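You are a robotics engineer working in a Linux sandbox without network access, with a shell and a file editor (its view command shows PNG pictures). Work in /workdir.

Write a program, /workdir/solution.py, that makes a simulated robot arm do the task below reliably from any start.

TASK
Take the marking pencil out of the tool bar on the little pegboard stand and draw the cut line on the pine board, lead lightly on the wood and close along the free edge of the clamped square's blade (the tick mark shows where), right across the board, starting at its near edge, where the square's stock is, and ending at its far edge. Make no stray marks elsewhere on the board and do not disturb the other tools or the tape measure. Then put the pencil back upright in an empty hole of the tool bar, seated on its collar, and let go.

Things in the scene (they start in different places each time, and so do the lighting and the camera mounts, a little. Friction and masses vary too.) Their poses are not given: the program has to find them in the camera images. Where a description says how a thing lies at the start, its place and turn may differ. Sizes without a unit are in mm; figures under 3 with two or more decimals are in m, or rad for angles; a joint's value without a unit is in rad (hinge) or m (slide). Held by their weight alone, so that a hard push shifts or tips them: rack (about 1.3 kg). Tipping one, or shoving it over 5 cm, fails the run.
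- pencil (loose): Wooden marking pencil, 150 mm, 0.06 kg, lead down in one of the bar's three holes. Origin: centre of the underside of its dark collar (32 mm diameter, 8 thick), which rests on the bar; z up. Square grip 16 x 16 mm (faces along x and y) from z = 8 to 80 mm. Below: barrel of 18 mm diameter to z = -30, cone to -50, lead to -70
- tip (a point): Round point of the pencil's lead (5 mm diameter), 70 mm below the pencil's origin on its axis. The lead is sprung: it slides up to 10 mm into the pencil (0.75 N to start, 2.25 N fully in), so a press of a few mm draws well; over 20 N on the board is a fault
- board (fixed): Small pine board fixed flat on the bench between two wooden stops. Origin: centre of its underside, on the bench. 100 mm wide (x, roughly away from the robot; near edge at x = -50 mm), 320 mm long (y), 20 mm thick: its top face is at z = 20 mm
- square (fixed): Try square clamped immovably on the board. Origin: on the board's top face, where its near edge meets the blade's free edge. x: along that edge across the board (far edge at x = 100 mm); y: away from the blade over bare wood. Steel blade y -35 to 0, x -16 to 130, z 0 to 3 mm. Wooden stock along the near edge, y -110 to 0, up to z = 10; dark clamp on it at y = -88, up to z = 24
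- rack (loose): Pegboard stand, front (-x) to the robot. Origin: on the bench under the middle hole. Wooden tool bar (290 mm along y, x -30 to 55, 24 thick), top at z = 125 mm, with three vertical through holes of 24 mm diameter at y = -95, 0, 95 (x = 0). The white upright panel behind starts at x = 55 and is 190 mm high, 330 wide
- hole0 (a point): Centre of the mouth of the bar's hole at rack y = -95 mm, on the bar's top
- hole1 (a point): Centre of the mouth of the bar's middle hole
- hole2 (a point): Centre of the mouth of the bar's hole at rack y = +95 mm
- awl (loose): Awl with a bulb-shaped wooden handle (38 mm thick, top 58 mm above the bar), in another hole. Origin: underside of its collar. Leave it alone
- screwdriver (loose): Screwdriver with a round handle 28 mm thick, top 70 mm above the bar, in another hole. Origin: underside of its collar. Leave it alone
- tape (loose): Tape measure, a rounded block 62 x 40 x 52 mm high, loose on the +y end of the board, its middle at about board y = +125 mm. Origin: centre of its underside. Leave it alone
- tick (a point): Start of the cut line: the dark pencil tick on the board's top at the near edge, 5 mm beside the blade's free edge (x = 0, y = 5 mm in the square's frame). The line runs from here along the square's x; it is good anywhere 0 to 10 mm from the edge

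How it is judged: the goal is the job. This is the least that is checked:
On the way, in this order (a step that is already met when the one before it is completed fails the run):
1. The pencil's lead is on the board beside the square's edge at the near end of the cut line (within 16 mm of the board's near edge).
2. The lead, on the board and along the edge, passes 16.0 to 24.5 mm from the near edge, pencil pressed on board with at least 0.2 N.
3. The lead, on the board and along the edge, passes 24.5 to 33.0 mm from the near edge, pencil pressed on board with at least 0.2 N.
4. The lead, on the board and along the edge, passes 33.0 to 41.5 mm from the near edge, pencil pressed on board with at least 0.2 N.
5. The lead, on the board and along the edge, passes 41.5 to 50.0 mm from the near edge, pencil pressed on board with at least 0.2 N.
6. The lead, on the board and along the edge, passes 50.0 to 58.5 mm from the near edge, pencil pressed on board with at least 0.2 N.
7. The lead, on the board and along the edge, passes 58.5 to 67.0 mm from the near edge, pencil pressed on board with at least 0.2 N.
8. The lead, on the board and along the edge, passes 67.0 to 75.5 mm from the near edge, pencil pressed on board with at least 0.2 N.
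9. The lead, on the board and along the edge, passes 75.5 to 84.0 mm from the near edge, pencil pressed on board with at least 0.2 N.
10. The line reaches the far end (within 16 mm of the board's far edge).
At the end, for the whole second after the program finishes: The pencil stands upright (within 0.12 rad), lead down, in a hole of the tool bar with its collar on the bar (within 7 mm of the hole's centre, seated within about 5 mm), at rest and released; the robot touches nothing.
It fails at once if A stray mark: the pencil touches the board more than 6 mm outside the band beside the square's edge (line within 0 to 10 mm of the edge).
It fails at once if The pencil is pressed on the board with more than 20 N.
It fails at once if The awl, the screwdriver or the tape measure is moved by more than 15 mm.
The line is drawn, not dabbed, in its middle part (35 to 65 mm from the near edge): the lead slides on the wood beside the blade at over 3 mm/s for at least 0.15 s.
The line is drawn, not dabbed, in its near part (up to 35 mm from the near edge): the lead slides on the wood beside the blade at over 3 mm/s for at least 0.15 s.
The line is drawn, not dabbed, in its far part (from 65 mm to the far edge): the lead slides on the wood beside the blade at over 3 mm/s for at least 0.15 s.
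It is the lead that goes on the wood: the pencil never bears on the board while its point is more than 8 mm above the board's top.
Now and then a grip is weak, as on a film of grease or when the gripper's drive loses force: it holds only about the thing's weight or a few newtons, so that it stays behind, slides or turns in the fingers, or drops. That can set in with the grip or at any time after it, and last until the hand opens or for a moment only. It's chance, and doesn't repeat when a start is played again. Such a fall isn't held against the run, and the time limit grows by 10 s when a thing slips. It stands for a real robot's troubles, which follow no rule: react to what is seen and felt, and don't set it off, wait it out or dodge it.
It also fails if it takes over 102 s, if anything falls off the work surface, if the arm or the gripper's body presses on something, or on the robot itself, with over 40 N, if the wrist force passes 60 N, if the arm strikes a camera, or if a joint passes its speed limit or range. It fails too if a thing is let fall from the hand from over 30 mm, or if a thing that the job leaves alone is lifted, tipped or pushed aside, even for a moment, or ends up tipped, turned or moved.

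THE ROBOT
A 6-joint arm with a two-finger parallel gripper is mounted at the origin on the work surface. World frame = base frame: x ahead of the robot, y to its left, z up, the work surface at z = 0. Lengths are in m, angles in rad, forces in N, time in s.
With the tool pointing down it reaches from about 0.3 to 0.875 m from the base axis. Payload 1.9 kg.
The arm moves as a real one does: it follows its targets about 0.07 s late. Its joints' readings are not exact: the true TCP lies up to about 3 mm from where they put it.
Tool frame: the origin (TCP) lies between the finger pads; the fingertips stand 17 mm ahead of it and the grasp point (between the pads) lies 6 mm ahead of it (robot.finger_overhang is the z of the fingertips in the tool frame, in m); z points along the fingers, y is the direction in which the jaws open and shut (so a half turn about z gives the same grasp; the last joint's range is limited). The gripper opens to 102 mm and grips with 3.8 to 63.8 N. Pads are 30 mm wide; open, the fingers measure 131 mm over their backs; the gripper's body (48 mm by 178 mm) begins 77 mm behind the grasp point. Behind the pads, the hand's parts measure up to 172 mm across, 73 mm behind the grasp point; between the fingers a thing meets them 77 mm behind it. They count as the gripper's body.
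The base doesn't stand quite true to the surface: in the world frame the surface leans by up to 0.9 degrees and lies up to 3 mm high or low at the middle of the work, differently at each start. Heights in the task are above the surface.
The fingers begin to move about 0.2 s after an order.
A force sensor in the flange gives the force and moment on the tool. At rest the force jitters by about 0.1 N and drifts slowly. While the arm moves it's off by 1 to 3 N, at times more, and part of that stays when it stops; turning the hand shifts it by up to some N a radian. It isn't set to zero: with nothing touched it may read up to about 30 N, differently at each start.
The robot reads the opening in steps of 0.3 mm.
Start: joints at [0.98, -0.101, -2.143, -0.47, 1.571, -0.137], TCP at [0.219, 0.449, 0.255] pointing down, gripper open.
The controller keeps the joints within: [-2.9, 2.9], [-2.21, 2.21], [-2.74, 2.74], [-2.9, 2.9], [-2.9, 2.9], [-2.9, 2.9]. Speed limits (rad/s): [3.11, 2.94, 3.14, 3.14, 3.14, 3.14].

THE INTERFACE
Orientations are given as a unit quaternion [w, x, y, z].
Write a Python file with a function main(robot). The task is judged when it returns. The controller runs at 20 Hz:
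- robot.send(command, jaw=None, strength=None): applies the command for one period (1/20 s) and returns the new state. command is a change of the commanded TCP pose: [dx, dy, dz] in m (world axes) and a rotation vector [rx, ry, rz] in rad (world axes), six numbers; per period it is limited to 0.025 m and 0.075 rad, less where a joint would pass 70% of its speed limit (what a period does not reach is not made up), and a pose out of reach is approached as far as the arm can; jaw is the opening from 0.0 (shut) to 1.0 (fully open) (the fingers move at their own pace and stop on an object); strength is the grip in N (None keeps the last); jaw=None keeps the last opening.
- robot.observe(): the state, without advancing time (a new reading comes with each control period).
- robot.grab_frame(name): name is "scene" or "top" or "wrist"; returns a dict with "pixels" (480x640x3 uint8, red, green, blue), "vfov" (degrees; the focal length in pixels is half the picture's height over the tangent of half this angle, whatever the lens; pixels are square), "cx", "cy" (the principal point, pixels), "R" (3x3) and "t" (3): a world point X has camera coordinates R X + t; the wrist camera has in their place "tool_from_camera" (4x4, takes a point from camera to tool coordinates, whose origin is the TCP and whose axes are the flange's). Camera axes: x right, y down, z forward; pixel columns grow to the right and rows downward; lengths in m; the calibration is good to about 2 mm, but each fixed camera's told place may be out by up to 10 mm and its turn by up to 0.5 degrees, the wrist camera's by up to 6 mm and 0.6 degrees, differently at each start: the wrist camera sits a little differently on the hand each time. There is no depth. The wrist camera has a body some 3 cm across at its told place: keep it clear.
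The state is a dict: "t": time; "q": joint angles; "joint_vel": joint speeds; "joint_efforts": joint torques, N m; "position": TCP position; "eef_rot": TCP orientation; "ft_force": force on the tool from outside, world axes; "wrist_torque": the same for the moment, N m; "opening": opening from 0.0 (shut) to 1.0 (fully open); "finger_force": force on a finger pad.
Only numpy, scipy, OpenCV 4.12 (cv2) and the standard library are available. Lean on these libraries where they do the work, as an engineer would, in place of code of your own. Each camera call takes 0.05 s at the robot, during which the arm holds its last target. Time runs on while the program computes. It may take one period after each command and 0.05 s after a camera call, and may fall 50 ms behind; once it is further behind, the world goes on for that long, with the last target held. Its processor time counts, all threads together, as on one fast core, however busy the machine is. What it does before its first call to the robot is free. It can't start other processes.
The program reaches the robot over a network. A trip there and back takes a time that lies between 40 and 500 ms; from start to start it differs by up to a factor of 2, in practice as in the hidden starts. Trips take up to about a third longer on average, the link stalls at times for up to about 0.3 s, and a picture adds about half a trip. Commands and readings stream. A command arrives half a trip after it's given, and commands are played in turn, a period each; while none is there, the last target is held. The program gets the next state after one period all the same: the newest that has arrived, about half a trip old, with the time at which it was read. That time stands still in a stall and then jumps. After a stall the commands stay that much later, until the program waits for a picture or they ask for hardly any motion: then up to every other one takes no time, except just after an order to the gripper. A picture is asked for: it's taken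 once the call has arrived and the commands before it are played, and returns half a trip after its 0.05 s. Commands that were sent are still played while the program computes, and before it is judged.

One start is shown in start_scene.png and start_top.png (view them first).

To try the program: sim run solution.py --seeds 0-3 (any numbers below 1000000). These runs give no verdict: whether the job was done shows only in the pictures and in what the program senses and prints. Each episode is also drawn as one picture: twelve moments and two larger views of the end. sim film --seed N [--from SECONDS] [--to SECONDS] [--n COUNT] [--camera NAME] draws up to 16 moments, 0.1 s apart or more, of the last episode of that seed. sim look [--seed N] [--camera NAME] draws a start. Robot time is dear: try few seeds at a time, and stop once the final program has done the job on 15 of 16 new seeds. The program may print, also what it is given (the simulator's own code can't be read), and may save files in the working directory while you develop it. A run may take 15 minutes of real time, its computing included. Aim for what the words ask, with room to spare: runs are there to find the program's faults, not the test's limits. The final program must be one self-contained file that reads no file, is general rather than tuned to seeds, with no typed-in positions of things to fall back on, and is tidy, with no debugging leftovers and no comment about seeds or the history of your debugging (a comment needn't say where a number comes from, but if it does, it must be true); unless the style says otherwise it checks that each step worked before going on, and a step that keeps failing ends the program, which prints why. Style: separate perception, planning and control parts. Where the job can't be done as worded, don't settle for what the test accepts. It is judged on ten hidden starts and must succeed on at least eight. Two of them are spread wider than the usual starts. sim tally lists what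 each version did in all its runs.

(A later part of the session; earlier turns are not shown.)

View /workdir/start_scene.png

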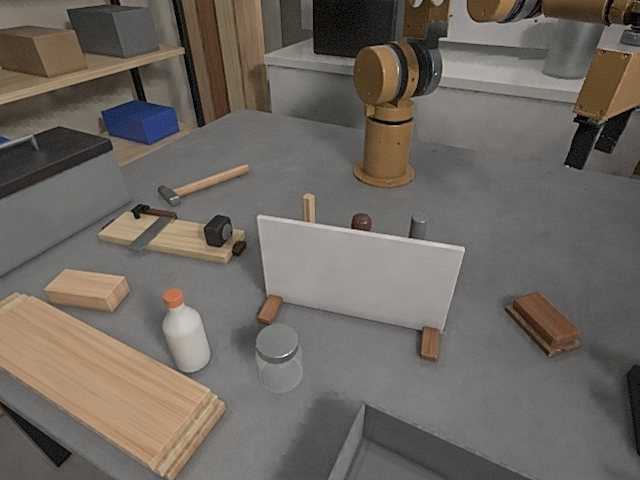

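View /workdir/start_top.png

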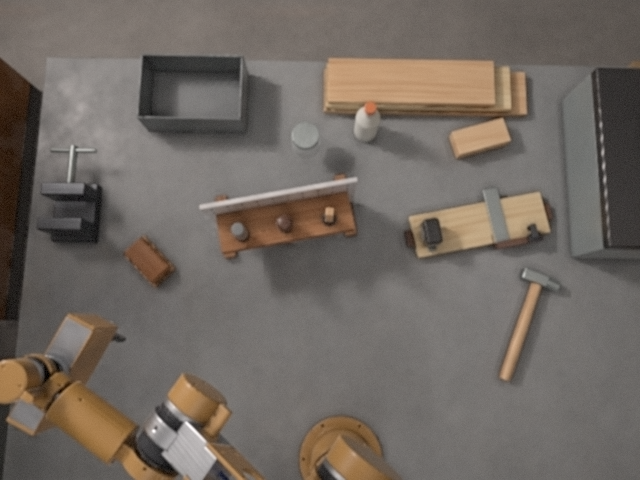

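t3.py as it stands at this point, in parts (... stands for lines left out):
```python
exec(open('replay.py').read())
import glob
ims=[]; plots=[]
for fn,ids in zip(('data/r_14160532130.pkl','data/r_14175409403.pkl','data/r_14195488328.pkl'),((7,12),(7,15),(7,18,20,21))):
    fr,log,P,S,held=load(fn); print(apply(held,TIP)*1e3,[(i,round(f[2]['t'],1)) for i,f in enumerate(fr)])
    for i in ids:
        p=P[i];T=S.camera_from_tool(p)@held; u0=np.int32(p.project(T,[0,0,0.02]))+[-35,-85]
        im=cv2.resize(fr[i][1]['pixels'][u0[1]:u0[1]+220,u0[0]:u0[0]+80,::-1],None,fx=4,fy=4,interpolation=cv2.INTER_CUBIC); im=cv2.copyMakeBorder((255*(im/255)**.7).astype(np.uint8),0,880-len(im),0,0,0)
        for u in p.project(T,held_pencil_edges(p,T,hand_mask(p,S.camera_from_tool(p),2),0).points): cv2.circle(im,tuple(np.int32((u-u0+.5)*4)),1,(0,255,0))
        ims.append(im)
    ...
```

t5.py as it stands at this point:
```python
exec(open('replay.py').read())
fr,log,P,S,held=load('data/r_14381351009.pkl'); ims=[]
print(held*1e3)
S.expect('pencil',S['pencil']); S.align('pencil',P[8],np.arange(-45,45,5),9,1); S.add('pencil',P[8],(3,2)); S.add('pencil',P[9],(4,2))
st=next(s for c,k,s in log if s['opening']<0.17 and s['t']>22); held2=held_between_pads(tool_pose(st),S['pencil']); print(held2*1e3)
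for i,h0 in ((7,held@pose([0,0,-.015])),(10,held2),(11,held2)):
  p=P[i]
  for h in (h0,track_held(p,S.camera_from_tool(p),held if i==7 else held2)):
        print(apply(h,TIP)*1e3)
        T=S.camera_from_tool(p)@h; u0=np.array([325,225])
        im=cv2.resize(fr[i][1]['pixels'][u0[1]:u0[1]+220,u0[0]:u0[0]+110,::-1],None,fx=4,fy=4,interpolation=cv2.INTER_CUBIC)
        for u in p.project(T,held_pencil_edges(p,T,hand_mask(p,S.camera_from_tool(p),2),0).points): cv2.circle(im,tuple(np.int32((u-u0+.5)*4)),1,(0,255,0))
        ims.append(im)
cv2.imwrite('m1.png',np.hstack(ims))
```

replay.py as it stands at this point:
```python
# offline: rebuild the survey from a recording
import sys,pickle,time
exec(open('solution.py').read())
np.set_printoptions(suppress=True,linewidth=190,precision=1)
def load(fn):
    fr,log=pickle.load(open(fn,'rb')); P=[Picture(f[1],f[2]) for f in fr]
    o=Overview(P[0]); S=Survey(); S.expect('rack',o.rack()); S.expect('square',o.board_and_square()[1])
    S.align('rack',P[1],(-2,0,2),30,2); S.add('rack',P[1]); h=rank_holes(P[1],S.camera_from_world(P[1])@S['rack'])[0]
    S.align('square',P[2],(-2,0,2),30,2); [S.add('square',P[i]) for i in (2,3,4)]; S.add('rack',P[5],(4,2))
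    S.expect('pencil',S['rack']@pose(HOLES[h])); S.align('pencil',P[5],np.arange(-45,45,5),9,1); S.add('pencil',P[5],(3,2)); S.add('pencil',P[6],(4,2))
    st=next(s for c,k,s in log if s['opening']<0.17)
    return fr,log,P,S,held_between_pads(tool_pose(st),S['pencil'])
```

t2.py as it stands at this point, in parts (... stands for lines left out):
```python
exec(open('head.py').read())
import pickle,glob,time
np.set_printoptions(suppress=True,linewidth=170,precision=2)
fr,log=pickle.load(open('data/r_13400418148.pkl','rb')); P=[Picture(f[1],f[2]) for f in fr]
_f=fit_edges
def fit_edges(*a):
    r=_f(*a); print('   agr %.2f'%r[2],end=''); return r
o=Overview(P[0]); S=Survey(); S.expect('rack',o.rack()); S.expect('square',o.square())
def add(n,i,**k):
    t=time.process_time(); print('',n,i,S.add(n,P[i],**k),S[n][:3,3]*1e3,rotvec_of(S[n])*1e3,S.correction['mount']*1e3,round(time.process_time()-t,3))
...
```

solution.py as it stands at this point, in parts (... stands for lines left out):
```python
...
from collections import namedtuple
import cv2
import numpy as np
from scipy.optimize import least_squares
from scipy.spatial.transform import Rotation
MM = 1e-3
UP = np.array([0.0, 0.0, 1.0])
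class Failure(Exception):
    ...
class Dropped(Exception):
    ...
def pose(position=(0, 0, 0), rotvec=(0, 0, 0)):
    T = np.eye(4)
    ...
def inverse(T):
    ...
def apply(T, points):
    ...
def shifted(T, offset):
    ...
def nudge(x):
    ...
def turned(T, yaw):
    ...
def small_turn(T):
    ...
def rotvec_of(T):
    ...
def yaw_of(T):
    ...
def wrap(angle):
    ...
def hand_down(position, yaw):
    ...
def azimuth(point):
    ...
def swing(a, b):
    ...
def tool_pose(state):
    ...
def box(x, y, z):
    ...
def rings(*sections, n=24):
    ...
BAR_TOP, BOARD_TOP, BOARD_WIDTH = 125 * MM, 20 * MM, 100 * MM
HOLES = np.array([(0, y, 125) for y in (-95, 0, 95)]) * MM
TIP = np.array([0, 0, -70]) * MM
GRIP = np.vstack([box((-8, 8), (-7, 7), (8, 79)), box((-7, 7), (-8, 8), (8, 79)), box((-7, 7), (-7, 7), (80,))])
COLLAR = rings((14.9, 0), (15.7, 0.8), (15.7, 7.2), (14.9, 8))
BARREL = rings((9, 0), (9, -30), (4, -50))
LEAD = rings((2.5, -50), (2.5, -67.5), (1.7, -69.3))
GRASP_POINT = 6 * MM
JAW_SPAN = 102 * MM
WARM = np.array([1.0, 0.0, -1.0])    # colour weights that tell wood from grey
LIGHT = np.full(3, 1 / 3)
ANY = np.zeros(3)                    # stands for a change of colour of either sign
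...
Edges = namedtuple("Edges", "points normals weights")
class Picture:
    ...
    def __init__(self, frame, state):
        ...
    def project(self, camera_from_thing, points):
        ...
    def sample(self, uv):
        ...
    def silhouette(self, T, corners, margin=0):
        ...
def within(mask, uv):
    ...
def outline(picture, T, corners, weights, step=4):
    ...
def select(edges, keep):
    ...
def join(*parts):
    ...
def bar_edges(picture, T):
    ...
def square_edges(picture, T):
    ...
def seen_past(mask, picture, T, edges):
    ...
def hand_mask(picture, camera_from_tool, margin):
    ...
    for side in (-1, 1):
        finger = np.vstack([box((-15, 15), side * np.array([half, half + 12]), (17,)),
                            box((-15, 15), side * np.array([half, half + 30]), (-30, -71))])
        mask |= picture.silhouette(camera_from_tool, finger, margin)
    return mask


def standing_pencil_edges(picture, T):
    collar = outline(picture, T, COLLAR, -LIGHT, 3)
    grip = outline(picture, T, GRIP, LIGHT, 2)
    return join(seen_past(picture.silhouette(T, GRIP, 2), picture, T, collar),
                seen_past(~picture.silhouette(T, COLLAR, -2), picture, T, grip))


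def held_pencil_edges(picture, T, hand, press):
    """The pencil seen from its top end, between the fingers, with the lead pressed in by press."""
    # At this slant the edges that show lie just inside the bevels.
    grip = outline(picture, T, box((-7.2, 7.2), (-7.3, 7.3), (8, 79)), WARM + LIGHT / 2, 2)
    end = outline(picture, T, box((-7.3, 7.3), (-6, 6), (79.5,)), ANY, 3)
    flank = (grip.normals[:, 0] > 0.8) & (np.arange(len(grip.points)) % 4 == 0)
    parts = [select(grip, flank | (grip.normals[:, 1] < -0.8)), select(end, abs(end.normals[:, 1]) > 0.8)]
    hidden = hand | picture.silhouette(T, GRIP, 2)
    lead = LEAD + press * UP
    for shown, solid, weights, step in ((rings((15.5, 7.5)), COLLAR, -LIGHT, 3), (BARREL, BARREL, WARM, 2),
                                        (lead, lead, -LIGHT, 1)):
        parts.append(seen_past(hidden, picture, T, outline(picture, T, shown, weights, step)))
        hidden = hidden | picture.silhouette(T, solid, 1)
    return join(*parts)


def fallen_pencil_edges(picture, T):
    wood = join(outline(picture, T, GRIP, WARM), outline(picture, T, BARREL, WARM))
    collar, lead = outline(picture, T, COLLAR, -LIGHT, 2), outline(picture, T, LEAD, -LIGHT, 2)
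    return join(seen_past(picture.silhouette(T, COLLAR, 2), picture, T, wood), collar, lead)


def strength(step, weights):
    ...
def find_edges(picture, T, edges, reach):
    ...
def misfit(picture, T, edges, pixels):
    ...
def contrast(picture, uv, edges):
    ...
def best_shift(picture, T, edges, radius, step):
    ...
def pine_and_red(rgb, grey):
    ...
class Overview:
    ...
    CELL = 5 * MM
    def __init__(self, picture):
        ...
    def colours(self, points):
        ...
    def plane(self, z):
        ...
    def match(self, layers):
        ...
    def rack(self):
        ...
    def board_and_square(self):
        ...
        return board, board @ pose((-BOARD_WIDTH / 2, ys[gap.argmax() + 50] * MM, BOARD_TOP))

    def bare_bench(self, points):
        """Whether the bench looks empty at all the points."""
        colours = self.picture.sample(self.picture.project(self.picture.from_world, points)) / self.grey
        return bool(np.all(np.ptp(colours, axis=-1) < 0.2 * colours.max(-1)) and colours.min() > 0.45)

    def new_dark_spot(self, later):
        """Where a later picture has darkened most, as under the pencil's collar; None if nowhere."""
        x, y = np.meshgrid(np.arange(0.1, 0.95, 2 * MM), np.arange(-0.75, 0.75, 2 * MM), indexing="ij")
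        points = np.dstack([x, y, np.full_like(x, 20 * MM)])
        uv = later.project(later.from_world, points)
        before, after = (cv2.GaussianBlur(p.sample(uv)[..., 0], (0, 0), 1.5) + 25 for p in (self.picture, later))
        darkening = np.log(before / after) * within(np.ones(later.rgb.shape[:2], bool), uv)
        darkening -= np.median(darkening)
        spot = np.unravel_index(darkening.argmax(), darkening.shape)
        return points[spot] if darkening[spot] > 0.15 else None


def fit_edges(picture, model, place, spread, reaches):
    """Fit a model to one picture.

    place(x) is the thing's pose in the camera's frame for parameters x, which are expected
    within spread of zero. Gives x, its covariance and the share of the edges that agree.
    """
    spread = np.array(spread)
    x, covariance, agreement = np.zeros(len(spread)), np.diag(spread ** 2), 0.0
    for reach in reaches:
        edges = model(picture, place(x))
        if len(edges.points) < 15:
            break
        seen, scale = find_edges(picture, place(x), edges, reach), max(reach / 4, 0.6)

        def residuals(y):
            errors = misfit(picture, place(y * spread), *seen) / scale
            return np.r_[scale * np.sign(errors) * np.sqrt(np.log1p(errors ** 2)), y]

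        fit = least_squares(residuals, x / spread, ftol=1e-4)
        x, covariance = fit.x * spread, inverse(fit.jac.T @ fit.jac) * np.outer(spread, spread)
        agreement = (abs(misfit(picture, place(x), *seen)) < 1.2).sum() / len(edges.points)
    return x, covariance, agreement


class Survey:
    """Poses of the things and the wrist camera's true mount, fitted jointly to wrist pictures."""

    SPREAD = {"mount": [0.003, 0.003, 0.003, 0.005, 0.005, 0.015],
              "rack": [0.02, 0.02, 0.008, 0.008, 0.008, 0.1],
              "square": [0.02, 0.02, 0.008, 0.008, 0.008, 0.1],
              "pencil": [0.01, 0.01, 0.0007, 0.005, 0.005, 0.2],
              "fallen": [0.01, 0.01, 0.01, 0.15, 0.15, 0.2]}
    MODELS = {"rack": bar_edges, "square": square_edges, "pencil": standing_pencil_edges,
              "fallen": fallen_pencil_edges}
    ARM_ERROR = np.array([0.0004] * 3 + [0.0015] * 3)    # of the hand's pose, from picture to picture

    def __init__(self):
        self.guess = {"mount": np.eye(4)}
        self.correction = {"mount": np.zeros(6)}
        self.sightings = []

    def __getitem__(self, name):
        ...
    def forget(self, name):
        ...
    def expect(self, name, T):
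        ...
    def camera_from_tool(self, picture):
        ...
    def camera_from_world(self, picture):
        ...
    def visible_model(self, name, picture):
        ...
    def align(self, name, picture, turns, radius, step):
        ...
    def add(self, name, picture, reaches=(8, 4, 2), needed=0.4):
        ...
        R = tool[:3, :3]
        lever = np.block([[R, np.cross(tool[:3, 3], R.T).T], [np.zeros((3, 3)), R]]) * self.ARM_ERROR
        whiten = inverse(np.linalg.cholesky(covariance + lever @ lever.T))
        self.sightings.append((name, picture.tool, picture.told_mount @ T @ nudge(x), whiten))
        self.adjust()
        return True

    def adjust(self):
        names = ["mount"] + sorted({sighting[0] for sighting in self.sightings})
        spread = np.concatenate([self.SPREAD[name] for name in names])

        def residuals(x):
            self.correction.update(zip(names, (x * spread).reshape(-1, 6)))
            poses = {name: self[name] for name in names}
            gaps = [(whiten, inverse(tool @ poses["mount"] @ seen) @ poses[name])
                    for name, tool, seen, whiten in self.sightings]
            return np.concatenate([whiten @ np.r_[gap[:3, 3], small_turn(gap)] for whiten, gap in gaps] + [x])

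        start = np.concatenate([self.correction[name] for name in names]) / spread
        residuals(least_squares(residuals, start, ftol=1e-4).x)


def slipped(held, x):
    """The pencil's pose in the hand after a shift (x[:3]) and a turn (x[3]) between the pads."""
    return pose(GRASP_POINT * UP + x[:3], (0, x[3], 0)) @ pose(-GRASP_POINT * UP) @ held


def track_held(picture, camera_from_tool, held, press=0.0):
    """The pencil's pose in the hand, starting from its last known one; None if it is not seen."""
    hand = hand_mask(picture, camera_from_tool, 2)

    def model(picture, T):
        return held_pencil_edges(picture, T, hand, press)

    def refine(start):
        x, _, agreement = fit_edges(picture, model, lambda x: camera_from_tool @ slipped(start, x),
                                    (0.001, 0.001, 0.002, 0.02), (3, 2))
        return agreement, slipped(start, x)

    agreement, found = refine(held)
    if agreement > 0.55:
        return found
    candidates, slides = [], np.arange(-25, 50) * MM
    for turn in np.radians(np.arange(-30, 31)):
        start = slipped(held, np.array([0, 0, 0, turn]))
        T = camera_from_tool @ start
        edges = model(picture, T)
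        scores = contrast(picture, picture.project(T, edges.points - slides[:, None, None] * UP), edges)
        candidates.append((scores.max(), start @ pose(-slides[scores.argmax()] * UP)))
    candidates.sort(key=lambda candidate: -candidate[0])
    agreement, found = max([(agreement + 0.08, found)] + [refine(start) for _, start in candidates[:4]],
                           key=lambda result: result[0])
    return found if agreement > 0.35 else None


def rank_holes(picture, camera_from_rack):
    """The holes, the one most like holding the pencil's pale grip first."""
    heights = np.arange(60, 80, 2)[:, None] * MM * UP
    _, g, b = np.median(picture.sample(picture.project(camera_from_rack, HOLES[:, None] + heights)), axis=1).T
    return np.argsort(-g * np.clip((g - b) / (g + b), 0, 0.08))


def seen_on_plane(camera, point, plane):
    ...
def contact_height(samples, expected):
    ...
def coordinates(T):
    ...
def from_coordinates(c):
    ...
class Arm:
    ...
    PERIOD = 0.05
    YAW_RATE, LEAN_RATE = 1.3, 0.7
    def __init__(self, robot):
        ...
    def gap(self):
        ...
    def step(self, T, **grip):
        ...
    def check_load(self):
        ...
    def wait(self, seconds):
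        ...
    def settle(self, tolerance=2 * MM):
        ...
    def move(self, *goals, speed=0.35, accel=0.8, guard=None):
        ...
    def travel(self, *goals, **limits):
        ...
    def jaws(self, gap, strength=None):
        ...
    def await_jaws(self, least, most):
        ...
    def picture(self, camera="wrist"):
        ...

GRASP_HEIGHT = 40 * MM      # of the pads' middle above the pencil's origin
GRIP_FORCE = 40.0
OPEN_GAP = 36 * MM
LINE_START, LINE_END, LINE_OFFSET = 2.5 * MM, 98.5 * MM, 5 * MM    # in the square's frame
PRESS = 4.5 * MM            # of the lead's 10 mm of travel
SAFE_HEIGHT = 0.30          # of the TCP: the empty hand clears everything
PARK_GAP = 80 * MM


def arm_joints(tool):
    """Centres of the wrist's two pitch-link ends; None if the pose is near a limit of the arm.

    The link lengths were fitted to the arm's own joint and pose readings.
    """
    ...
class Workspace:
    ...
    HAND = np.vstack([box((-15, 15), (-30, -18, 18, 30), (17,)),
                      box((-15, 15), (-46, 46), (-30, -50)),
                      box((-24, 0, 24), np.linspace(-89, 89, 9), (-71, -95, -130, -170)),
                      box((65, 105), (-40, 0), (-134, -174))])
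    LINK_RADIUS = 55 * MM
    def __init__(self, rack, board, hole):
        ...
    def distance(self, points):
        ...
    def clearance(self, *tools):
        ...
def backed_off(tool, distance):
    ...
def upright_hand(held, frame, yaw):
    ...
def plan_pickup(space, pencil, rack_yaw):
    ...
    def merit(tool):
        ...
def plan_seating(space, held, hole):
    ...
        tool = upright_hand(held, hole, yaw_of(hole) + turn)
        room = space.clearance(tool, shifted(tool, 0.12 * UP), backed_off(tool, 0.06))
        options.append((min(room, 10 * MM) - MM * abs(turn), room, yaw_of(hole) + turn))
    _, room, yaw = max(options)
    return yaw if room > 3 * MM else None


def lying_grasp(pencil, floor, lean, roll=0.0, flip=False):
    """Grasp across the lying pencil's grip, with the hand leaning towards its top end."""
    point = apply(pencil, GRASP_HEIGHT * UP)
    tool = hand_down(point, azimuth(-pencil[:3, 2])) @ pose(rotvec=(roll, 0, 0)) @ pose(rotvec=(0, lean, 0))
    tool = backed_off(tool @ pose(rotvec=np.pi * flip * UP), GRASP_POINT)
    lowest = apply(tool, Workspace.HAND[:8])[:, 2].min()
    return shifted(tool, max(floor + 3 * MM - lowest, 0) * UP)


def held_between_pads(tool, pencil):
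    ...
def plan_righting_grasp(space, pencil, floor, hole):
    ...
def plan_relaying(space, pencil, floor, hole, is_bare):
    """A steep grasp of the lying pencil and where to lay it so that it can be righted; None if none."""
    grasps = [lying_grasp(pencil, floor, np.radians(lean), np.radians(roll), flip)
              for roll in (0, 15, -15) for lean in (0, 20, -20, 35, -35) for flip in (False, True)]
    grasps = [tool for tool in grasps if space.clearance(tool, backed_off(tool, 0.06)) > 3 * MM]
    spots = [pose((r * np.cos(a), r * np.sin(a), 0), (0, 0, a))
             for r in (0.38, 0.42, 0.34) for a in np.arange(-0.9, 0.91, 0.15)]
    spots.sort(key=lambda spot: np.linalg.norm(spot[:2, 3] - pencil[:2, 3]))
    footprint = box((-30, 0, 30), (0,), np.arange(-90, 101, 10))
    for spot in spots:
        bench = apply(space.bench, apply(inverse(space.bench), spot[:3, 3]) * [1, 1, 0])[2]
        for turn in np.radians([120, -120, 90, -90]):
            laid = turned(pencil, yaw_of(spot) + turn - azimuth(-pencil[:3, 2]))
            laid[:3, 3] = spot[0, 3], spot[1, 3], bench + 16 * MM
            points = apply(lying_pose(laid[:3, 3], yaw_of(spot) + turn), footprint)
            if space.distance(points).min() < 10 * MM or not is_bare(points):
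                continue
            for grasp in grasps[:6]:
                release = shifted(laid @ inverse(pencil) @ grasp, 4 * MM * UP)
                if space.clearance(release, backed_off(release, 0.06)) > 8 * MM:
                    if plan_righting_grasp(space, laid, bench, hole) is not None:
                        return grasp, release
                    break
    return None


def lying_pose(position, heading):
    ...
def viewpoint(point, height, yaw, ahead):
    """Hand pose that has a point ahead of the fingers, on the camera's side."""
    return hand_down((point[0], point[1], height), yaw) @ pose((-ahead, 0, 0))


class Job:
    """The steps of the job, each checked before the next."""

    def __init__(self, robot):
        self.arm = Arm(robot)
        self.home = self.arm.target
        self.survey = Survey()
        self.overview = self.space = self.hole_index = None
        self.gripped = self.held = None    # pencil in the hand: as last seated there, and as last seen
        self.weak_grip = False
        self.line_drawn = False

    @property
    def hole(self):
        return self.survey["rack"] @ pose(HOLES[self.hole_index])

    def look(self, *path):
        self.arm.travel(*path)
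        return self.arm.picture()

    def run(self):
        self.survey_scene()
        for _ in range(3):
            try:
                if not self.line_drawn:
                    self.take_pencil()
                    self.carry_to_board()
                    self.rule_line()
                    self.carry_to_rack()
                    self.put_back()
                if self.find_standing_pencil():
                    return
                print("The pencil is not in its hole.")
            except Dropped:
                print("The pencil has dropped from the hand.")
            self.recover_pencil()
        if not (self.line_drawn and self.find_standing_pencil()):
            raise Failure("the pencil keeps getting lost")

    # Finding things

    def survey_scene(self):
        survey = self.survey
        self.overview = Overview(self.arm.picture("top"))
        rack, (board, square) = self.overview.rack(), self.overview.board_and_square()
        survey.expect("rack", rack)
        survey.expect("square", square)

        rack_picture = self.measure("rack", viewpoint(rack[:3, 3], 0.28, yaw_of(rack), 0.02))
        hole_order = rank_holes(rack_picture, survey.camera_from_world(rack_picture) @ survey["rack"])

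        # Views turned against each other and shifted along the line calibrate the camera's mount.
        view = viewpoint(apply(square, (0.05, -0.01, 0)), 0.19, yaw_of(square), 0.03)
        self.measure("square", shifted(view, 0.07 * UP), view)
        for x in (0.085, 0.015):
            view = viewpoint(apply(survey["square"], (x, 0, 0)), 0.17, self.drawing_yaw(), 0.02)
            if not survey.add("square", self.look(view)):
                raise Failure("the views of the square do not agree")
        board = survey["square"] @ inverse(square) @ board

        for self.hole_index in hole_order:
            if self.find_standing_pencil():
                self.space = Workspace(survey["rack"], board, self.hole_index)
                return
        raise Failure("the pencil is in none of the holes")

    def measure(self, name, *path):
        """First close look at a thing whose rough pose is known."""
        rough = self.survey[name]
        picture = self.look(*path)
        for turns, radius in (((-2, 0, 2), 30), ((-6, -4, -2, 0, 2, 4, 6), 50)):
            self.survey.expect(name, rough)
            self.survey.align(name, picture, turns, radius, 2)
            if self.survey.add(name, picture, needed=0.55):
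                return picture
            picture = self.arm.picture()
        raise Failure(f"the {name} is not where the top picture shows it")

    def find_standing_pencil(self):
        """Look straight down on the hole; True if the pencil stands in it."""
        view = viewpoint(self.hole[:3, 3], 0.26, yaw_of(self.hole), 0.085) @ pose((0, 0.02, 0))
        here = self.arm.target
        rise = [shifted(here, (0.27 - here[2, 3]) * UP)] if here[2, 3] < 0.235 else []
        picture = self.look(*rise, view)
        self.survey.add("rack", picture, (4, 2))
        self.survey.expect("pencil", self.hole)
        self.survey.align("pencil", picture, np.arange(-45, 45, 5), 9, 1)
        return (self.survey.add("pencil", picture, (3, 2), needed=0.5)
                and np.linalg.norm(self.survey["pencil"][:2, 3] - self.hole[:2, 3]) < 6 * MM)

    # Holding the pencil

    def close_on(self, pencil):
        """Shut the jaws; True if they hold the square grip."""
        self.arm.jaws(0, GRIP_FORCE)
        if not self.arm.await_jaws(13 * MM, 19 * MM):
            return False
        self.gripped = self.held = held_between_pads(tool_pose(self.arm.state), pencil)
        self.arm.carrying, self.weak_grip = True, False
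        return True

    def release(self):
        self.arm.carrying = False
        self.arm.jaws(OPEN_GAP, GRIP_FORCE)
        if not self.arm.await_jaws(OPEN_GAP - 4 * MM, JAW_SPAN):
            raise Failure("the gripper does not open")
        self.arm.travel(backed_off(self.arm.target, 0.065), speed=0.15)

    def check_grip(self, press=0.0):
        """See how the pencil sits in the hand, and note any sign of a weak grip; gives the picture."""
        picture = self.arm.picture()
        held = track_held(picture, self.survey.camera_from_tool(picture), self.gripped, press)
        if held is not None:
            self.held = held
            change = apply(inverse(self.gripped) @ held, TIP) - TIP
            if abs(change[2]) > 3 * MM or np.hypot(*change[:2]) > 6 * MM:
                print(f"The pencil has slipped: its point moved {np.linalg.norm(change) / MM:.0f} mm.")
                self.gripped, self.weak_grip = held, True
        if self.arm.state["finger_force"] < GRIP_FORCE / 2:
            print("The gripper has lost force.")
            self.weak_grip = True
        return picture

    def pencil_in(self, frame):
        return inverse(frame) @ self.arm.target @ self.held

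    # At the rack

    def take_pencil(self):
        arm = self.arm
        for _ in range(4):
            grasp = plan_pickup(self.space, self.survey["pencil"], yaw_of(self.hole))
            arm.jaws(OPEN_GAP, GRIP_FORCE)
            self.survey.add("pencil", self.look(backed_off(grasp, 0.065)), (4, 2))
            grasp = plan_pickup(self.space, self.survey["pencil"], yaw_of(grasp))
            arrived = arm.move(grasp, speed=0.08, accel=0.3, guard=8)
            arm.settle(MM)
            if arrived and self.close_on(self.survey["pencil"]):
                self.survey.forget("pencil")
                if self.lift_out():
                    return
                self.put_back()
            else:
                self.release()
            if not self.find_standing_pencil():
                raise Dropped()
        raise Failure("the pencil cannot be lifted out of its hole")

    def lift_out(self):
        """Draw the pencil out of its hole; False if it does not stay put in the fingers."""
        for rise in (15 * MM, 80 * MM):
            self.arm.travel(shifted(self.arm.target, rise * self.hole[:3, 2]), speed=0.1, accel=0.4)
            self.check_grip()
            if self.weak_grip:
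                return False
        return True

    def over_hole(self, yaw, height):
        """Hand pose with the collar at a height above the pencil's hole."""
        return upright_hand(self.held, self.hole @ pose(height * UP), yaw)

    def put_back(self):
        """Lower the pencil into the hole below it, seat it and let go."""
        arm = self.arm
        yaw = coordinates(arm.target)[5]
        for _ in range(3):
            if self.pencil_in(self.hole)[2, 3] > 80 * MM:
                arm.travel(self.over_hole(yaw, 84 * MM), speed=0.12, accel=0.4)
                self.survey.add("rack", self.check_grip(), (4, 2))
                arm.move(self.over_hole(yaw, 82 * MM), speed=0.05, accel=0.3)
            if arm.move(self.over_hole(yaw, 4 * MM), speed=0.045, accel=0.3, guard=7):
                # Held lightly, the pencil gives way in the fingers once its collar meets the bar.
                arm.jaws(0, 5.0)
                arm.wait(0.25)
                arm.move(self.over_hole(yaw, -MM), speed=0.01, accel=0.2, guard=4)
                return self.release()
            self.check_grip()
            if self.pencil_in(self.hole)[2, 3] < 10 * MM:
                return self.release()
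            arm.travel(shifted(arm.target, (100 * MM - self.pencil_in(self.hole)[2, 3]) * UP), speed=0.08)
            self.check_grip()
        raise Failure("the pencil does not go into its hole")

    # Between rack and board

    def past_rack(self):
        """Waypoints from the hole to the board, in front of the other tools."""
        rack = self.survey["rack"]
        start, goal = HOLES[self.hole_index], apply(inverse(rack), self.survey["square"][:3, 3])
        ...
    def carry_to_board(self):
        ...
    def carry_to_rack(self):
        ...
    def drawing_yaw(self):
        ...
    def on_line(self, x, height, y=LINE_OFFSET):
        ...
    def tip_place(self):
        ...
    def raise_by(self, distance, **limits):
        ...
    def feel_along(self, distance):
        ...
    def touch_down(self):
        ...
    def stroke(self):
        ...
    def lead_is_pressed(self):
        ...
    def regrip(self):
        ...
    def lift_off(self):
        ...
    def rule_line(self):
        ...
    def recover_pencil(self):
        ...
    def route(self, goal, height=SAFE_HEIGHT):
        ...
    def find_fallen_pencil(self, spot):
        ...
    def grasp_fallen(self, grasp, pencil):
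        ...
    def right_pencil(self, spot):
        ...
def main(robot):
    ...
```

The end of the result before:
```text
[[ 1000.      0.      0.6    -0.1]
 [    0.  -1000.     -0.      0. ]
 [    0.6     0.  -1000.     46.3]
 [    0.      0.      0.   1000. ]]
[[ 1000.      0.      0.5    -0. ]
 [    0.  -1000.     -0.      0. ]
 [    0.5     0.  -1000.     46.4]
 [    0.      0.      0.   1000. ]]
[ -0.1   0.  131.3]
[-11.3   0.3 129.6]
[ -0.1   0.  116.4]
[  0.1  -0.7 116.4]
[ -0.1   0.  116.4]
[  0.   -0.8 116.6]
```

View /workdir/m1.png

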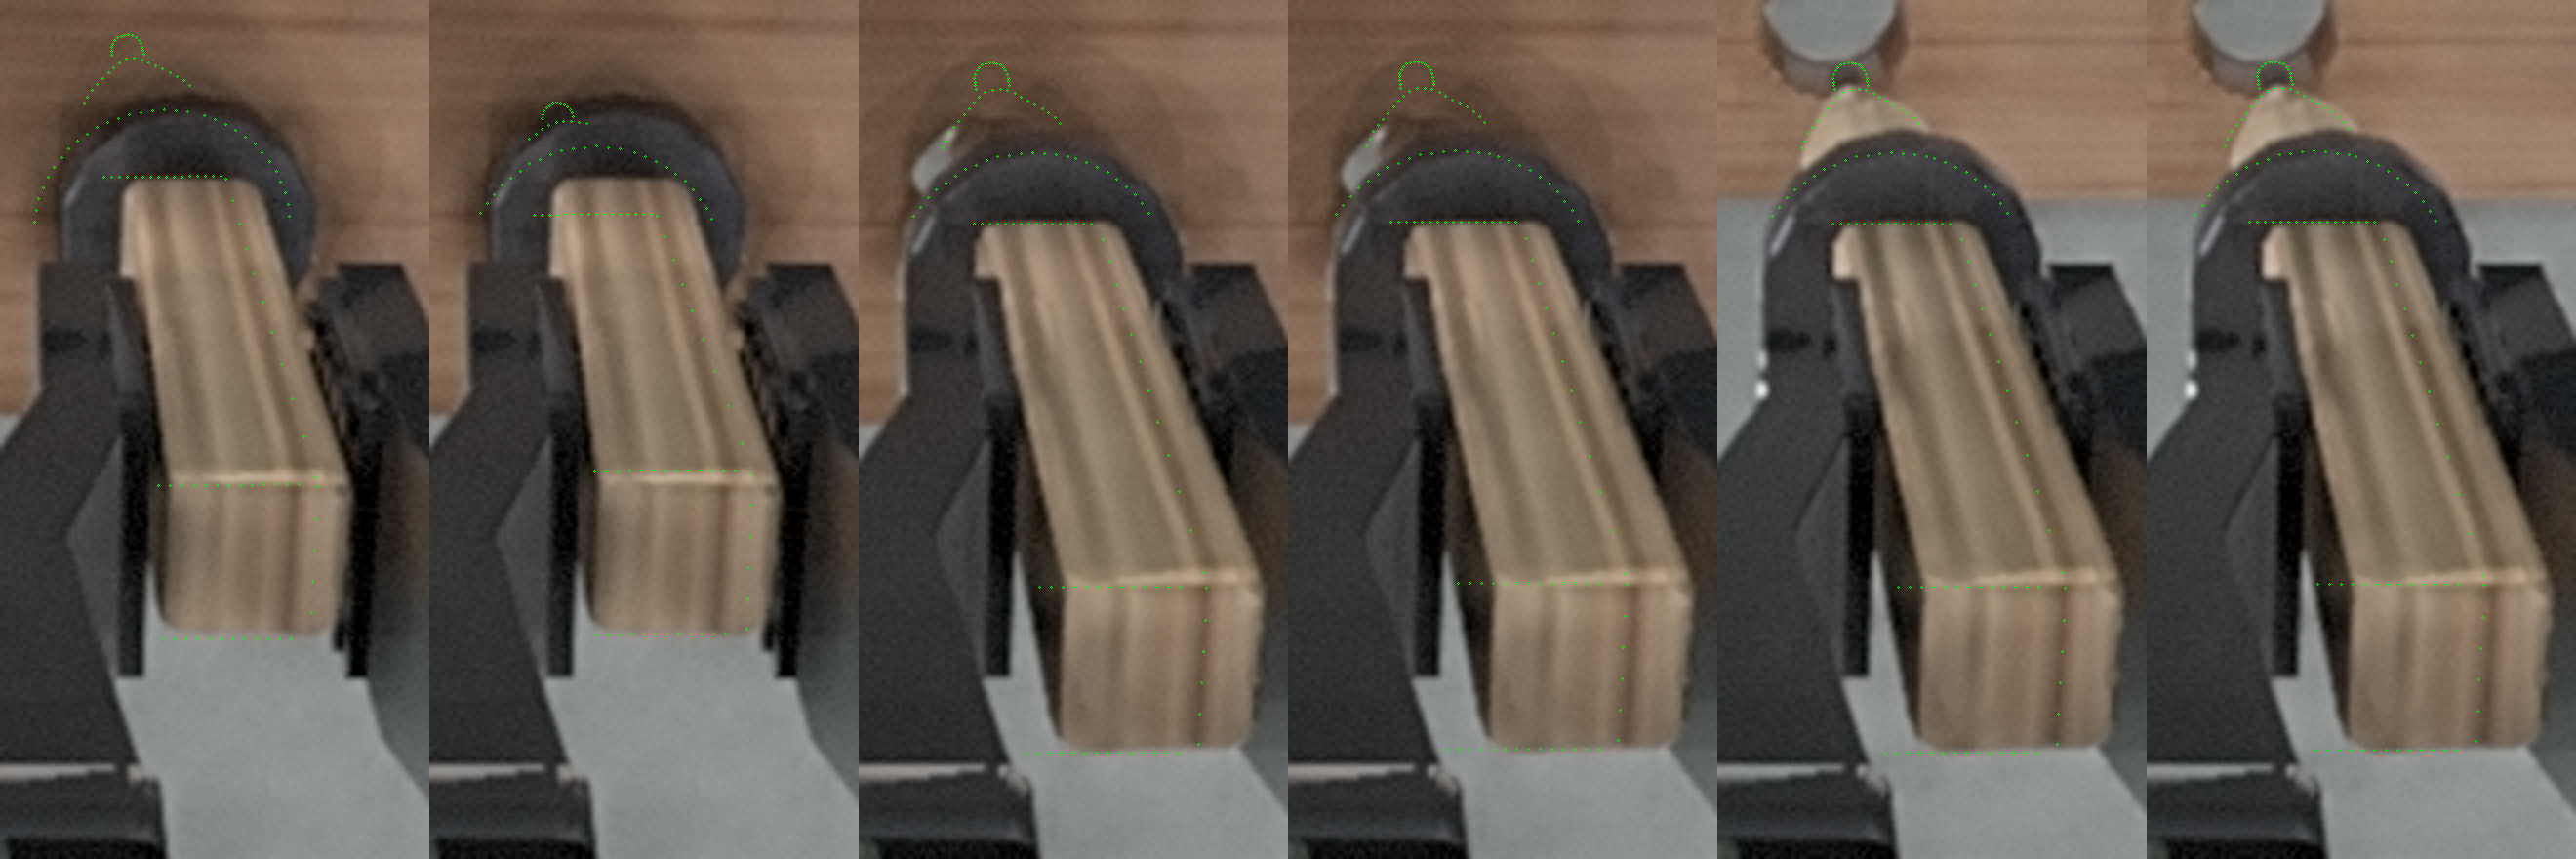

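```bash
cd /workdir; cat > t6.py <<'E'
exec(open('replay.py').read())
rows=[]
for fn in ('data/r_14160532130.pkl','data/r_14175409403.pkl','data/r_14195488328.pkl','data/r_14381351009.pkl'):
    fr,log,P,S,held=load(fn); p=P[5]; T=S.camera_from_tool(p); row=[]; print(S.correction['mount']*1e3,p.gap)
    for side,u0 in ((-1,np.array([180,255])),(1,np.array([470,255]))):
        im=cv2.resize(fr[5][1]['pixels'][u0[1]:u0[1]+90,u0[0]:u0[0]+120,::-1],None,fx=5,fy=5,interpolation=cv2.INTER_CUBIC); im=(255*(im/255)**.7).astype(np.uint8)
        for u in p.project(T,box((15,10),side*(p.gap*500+np.array([0,5,10])),(17,0))): cv2.circle(im,tuple(np.int32((u-u0+.5)*5)),2,(0,255,0))
        row.append(im)
    rows.append(np.hstack(row))
cv2.imwrite('m1.png',np.vstack([np.hstack(rows[:2]),np.hstack(rows[2:])]))
E
python3 t6.py
```

View /workdir/m1.png

```text
[0.8 2.7 0.  3.8 5.7 2.8] 0.10212404864652806
[-1.4 -1.6 -0.6  2.6  2.7  8.6] 0.10212404864652806
[ 0.8  3.6 -0.7 -1.7  5.3  8.8] 0.10212404864652806
[ 1.2  1.4 -0.9  3.3  0.7  6.8] 0.10212404864652806
```

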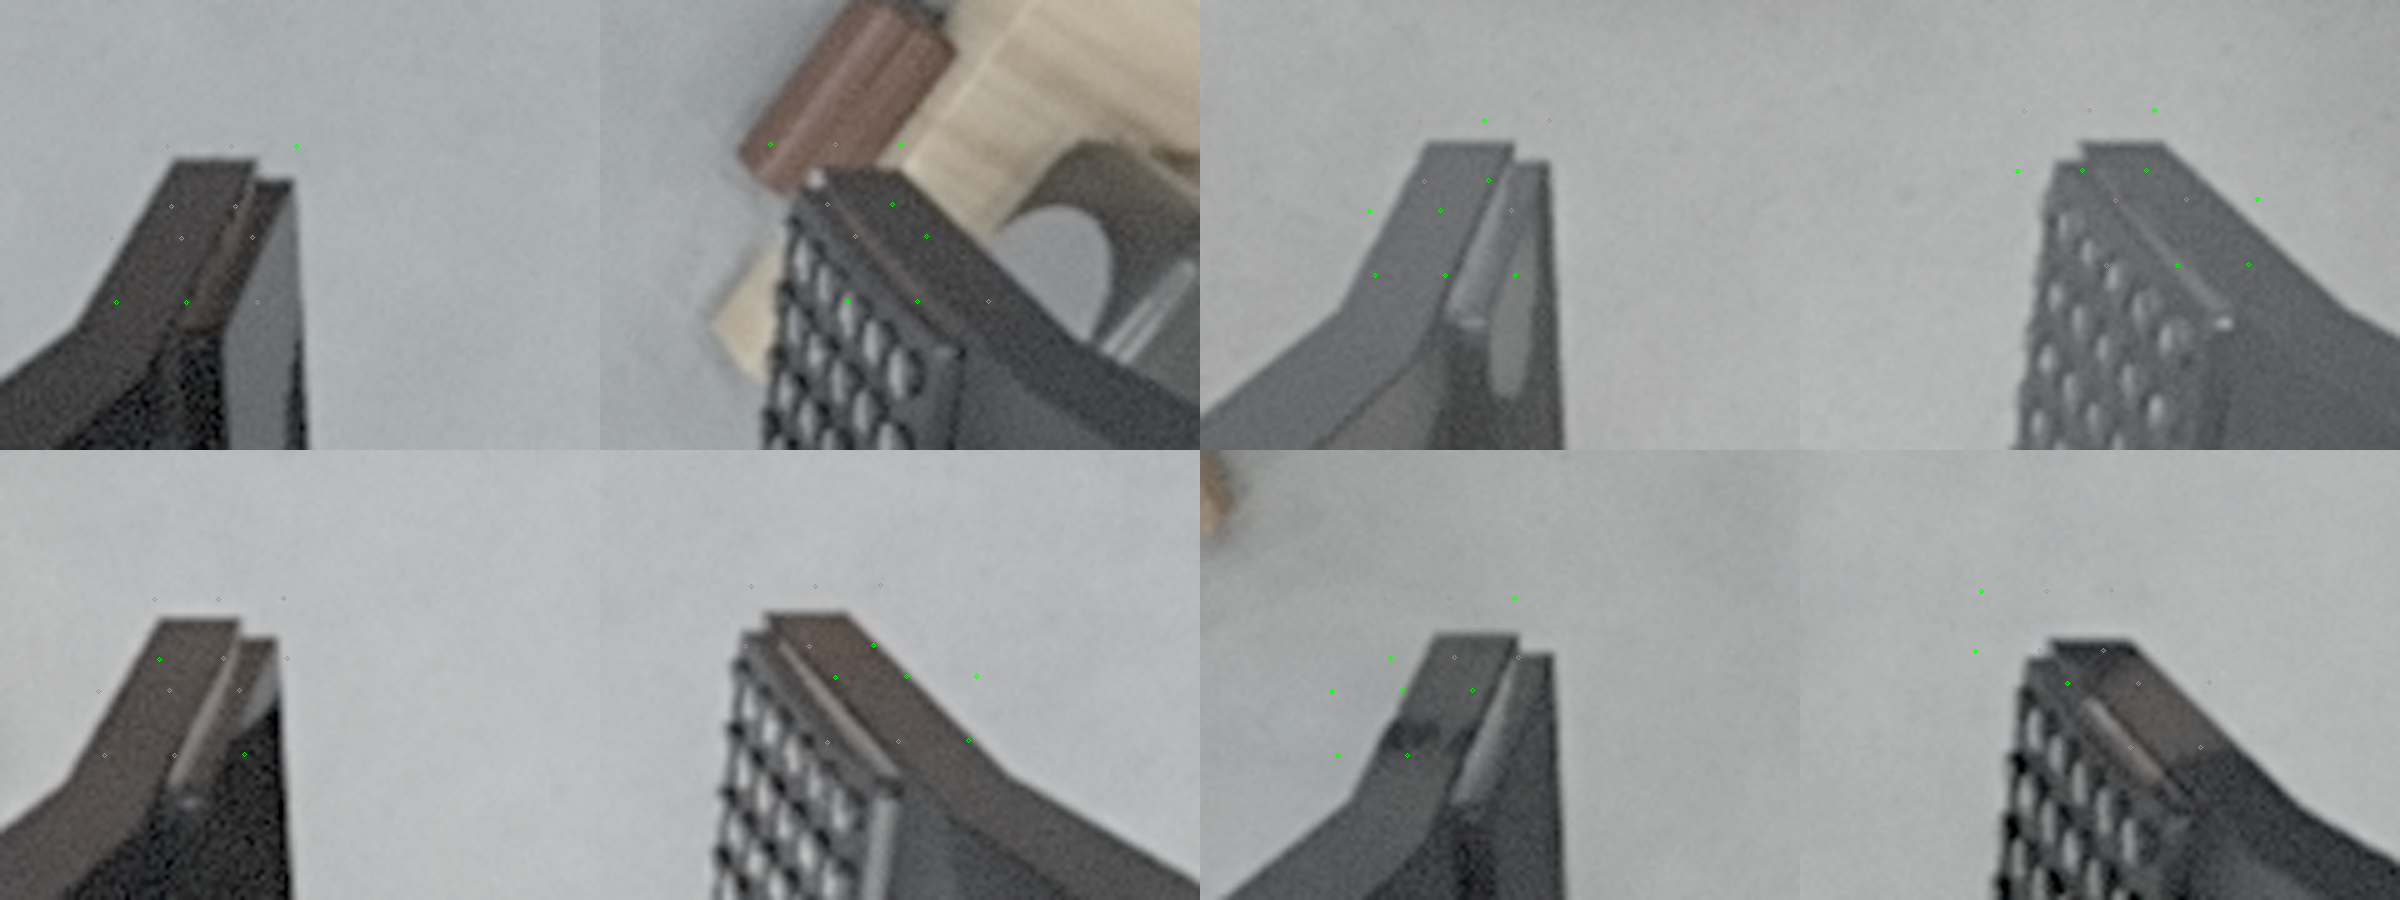

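```bash
cd /workdir; python3 - <<'E'
s=open('solution.py').read()
def rep(a,b):
    global s
    assert s.count(a)==1,(s.count(a),a); s=s.replace(a,b)
rep('''def standing_pencil_edges(''','''def fingertip_edges(picture, T):
    """The tips and backs of the two fingers, dark against the bench."""
    parts = []
    for side in (-1, 1):
        half = picture.gap / MM / 2
        finger = outline(picture, T, box((13,), side * np.array([half + 3, half + 9.5]), (-3, 17)), -LIGHT, 2)
        _, y, z = finger.points.T / MM
        parts.append(select(finger, (z > -2) & (abs(y) > half + 4)))
    return join(*parts)


def standing_pencil_edges(''')
a=s.index('def held_pencil_edges'); b=s.index('def fallen_pencil_edges')
s=s[:a]+'''def held_pencil_edges(picture, T, hand, press, in_hole):
    """The pencil seen from its top end, between the fingers, with the lead pressed in by press."""
    # At this slant the grip's edges show just inside its bevels.
    grip = outline(picture, T, box((-7.2, 7.2), (-7.3, 7.3), (8, 79)), WARM + LIGHT / 2, 2)
    end = outline(picture, T, box((-7.3, 7.3), (-6, 6), (79.5,)), ANY, 3)
    flank = (grip.normals[:, 0] > 0.8) & (np.arange(len(grip.points)) % 3 == 0)
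    parts = [select(grip, flank | (grip.normals[:, 1] < -0.8)), select(end, abs(end.normals[:, 1]) > 0.8)]
    hidden = hand | picture.silhouette(T, GRIP, 2)
    solids = [(rings((15.5, 7.5)), -LIGHT, 5), (COLLAR, -LIGHT, 5)]
    if not in_hole:
        solids += [(BARREL, WARM, 2), (LEAD + press * UP, -LIGHT, 1)]
    for solid, weights, step in solids:
        parts.append(seen_past(hidden, picture, T, outline(picture, T, solid, weights, step)))
        hidden = hidden | picture.silhouette(T, solid, 1)
    return join(*parts)


'''+s[b:]
rep('''        self.guess = {"mount": np.eye(4)}
        self.correction = {"mount": np.zeros(6)}
''','''        self.guess = {"mount": np.eye(4)}
        self.correction = {"mount": np.zeros(6)}
''')
rep('''    def adjust(self):''','''    def add_fingers(self, picture):
        """Tie the camera's mount to where it sees the fingertips."""
        T = self.camera_from_tool(picture)
        T = best_shift(picture, T, fingertip_edges(picture, T), 24, 1)[1]
        x, covariance, agreement = fit_edges(picture, fingertip_edges, lambda x: T @ nudge(x),
                                             self.SPREAD["mount"], (4, 2))
        if agreement > 0.6:
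            whiten = inverse(np.linalg.cholesky(covariance + np.diag(self.FINGER_ERROR ** 2)))
            self.sightings.append(("fingers", np.eye(4), picture.told_mount @ T @ nudge(x), whiten))
            self.adjust()

    def adjust(self):''')
rep('''from picture to picture
''','''from picture to picture
    FINGER_ERROR = np.array([0.0003, 0.0002, 0.001, 0.002, 0.002, 0.015])    # of the fingers in the tool frame
''')
rep('sorted({sighting[0] for sighting in self.sightings})','sorted({sighting[0] for sighting in self.sightings} - {"fingers"})')
rep('poses = {name: self[name] for name in names}','poses = {name: self[name] for name in names} | {"fingers": np.eye(4)}')
a=s.index('def slipped('); b=s.index('def rank_holes')
s=s[:a]+'''def slipped(held, x):
    """The pencil's pose in the hand after a shift (x[:3]) and a turn (x[3:5]) between the pads."""
    return pose(GRASP_POINT * UP + x[:3], (x[3], x[4], 0)) @ pose(-GRASP_POINT * UP) @ held


def track_held(picture, camera_from_tool, held, press, in_hole):
    """The pencil's pose in the hand, starting from its last known one; None if it is not seen."""
    hand = hand_mask(picture, camera_from_tool, 2)

    def model(picture, T):
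        return held_pencil_edges(picture, T, hand, press, in_hole)

    def refine(start):
        x, _, agreement = fit_edges(picture, model, lambda x: camera_from_tool @ slipped(start, x),
                                    (0.001, 0.001, 0.002, 0.012, 0.02), (4, 3, 2))
        return agreement, slipped(start, x)

    agreement, found = refine(held)
    if agreement > 0.55:
        return found
    candidates, slides = [], np.arange(-25, 50) * MM
    most = 3 if in_hole else 30
    for turn in np.radians(np.arange(-most, most + 1)):
        start = slipped(held, np.array([0, 0, 0, 0, turn]))
        T = camera_from_tool @ start
        edges = model(picture, T)
        scores = contrast(picture, picture.project(T, edges.points - slides[:, None, None] * UP), edges)
        candidates.append((scores.max() - 0.2 * abs(turn), start @ pose(-slides[scores.argmax()] * UP)))
    candidates.sort(key=lambda candidate: -candidate[0])
    agreement, found = max([(agreement + 0.08, found)] + [refine(start) for _, start in candidates[:4]],
                           key=lambda result: result[0])
    return found if agreement > 0.35 else None


'''+s[b:]
rep('''        darkening -= np.median(darkening)
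''','''        darkening -= np.median(darkening)
        darkening[arm_mask(uv)] = 0
''')
rep('''    def new_dark_spot(self, later):
        """Where a later picture has darkened most, as under the pencil's collar; None if nowhere."""''','''    def new_dark_spot(self, later):
        """Where a later picture, with the arm back in place, has darkened as under the collar; or None."""''')
rep('''        darkening[arm_mask(uv)] = 0
''','''        hand = apply(later.tool, box((-30, 110), (-95, 95), (-250, 20)))
        darkening[within(later.silhouette(later.from_world, hand), uv)] = 0
''')
rep('PARK_GAP = 80 * MM\n',''); s=s.replace('PARK_GAP','JAW_SPAN')
a=s.index('        rack_picture = self.measure('); b=s.index('        board = survey["square"] @ inverse')
s=s[:a]+'''        picture = self.look(viewpoint(rack[:3, 3], 0.28, yaw_of(rack), 0.02))
        survey.add_fingers(picture)
        self.identify("rack", picture)
        hole_order = rank_holes(picture, survey.camera_from_world(picture) @ survey["rack"])

        # Two views, a board's width apart, give the board's height and the line's direction.
        view = viewpoint(apply(square, (0.09, 0, 0)), 0.19, self.drawing_yaw(), 0.03)
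        self.identify("square", self.look(shifted(view, 0.08 * UP), view))
        view = viewpoint(apply(survey["square"], (0.005, 0, 0)), 0.17, self.drawing_yaw(), 0.02)
        if not survey.add("square", self.look(view)):
            raise Failure("the views of the square do not agree")
'''+s[b:]
rep('''    def measure(self, name, *path):''','''    def identify(self, name, picture):''')
rep('''        picture = self.look(*path)
        for turns''','''        for turns''')
rep('''needed=0.55):
                return picture''','''needed=0.55):
                return''')
rep('''        held = track_held(picture, self.survey.camera_from_tool(picture), self.gripped, press)
''','''        point = apply(self.pencil_in(self.hole), TIP)
        in_hole = point[2] < 0 and np.hypot(*point[:2]) < 12 * MM
        held = track_held(picture, self.survey.camera_from_tool(picture), self.gripped, press, in_hole)
''')
a=s.index('    def put_back(self):'); b=s.index('    # Between rack and board')
s=s[:a]+'''    def lower_collar(self, height, **limits):
        """Move the collar to a height above the bar, straight along the hole's axis."""
        drop = self.pencil_in(self.hole)[2, 3] - height
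        return self.arm.move(shifted(self.arm.target, -drop * self.hole[:3, 2]), **limits)

    def put_back(self):
        """Lower the pencil into the hole below it, seat it and let go."""
        arm = self.arm
        yaw = coordinates(arm.target)[5]
        for _ in range(3):
            if self.pencil_in(self.hole)[2, 3] > 70 * MM:
                arm.travel(self.over_hole(yaw, 84 * MM), speed=0.12, accel=0.4)
                self.survey.add("rack", self.check_grip(), (4, 2))
            if self.pencil_in(self.hole)[2, 3] > 70 * MM:
                arm.move(self.over_hole(yaw, 80 * MM), speed=0.05, accel=0.3)
            if self.lower_collar(4 * MM, speed=0.045, accel=0.3, guard=7):
                # Held lightly, the pencil gives way in the fingers once its collar meets the bar.
                arm.jaws(0, 5.0)
                arm.wait(0.25)
                self.lower_collar(-MM, speed=0.01, accel=0.2, guard=4)
                return self.release()
            self.check_grip()
            if self.pencil_in(self.hole)[2, 3] < 10 * MM:
                return self.release()
            self.lower_collar(100 * MM, speed=0.08)
            arm.settle()
            self.check_grip()
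        raise Failure("the pencil does not go into its hole")

'''+s[b:]
rep('''def lying_grasp(pencil, floor, lean, roll=0.0, flip=False):
    """Grasp across the lying pencil's grip, with the hand leaning towards its top end."""
    point = apply(pencil, GRASP_HEIGHT * UP)''','''def lying_grasp(pencil, floor, lean, roll=0.0, flip=False, along=GRASP_HEIGHT):
    """Grasp across the lying pencil, with the hand leaning towards its top end."""
    point = apply(pencil, along * UP)''')
rep('''np.radians(roll), flip)
              for roll in (0, 15, -15) for lean''','''np.radians(roll), flip, along * MM)
              for roll in (0, 15, -15) for along in (32, 60, -20) for lean''')
rep("await_jaws(13 * MM, 19 * MM)","await_jaws(13 * MM, 19.5 * MM)")
open('solution.py','w').write(s)
r=open('replay.py').read()
r=r.replace("    S.align('rack'","    S.add_fingers(P[1]); S.align('rack'").replace("def load(fn):","def load(fn,sq=(3,4)):").replace("S.align('square',P[2],","S.align('square',P[sq[0]],").replace("for i in (2,3,4)]","for i in sq]")
open('replay.py','w').write(r)
E
cat > t7.py <<'E'
exec(open('replay.py').read())
np.set_printoptions(precision=1)
AG=[];_f=fit_edges
def fit_edges(*a):
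    r=_f(*a);AG.append(round(float(r[2]),2));return r
for fn,ids in zip(('data/r_14160532130.pkl','data/r_14175409403.pkl','data/r_14195488328.pkl','data/r_14381351009.pkl'),(range(7,18),range(10,21),range(15,26),(7,10,11))):
    AG.clear(); fr,log,P,S,held=load(fn); print(AG,S.correction['mount']*1e3,S['square'][:3,3]*1e3)
    r=[];ag=[]
    for i in ids:
        pr=0.0045 if apply(inverse(S['square'])@P[i].tool@held,TIP)[2]<0 else 0
        n=len(AG);h=track_held(P[i],S.camera_from_tool(P[i]),held,pr,i==ids[0] or (len(ids)==3 and i==10)); r.append((apply(h,TIP)-apply(held,TIP))*1e3); ag.append(AG[n:])
    print(np.array(r).T,ag)
o=Overview(P[0]); print(o.new_dark_spot(P[12]))
fr,log=pickle.load(open('data/r_13400418148.pkl','rb')); p=Picture(*fr[21][1:]); S=Survey(); S.add_fingers(p)
for d in ([0,0],[.012,-.015]):
  t=time.process_time(); S.expect('fallen',lying_pose([0.455+d[0],-0.1+d[1],0.016],0)); S.align('fallen',p,np.arange(0,360,4),30,3); S.align('fallen',p,np.arange(-4,5),4,1); print(S.add('fallen',p,(5,3,2),0.3),AG[-1],S['fallen'][:3]*1e3,time.process_time()-t)
print(p.project(S.camera_from_world(p)@S['fallen'],[[0,0,0],TIP]))
E
OMP_NUM_THREADS=1 python3 t7.py
```

```text
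[1.0, 0.82, 1.0, 1.0, 0.92, 0.91, 0.91] [-0.1  2.5  1.   2.5  4.1  2.5] [ 409.3 -105.4   19.3]
[[ 0.1 -0.4  0.1  0.1  0.3  0.7  0.4  0.4  0.2 -0.4 -0.2]
 [ 1.   0.4  0.2  0.2 -0.1  0.1  0.2  0.2 -0.   0.5  0.3]
 [ 0.6  0.2 -0.2 -0.2  0.3 -0.4  0.2  0.3 -0.  -0.4  0.6]] [[0.74], [0.61], [0.79], [0.77], [0.76], [0.65], [0.74], [0.72], [0.68], [0.63], [0.66]]
[1.0, 0.83, 1.0, 1.0, 0.99, 0.88, 0.97] [-2.  -1.9  1.   1.2  2.2  8.3] [ 619.3 -148.1   16.8]
[[-0.3 -0.7 -0.3 -0.4 -0.3 -0.2  0.  -0.2 -0.4 -0.8 -0.8]
 [ 0.5  0.1  0.2  0.4  0.2  0.2  0.1  0.1  0.2  0.2  0.1]
 [ 0.5  0.8 -0.2 -0.1  0.   0.2 -0.1  0.7  0.1  0.7  0.9]] [[0.68], [0.62], [0.72], [0.65], [0.73], [0.68], [0.68], [0.7], [0.66], [0.66], [0.67]]
[1.0, 0.88, 1.0, 1.0, 1.0, 0.92, 0.89] [ 1.7  4.5 -2.8 -0.6  4.   7.9] [ 549.3 -236.8   17.1]
[[-0.8 -0.8 -0.4 -0.5 -0.4 -0.5 -0.5 -0.8 -0.5  0.2  0.2]
 [ 0.8  0.6 -0.1  0.3  0.1  0.2  0.3 -0.6 -0.5 -0.4 -0.4]
 [ 1.1  0.8  0.1 -0.3  0.2 -0.1 -0.1  2.3  3.1  0.9  0.9]] [[0.82], [0.75], [0.75], [0.78], [0.73], [0.67], [0.67], [0.7], [0.68], [0.63], [0.63]]
[1.0, 0.88, 1.0, 1.0, 1.0, 0.8, 0.89] [ 3.1 -1.4 -1.7  2.6  0.4  6.2] [ 423.3 -266.9   16.9]
[[-1.2 -0.   0.1]
 [ 1.8 -2.4 -3.3]
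 [16.2 -0.8  0.1]] [[0.23, 0.64, 0.59, 0.68, 0.62], [0.71], [0.68]]
[ 0.5 -0.1  0. ]
False 0.24 [[  309.      0.    951.1   432.7]
 [ -951.1     0.    309.   -116.3]
 [   -0.  -1000.      0.     16. ]] 0.3877869490000001
False 0.24 [[ -275.6    -0.   -961.3   444.4]
 [  961.3    -0.   -275.6  -127.5]
 [   -0.  -1000.      0.     16. ]] 0.380648973
[[511.2 117.4]
 [495.2  24.8]]
```

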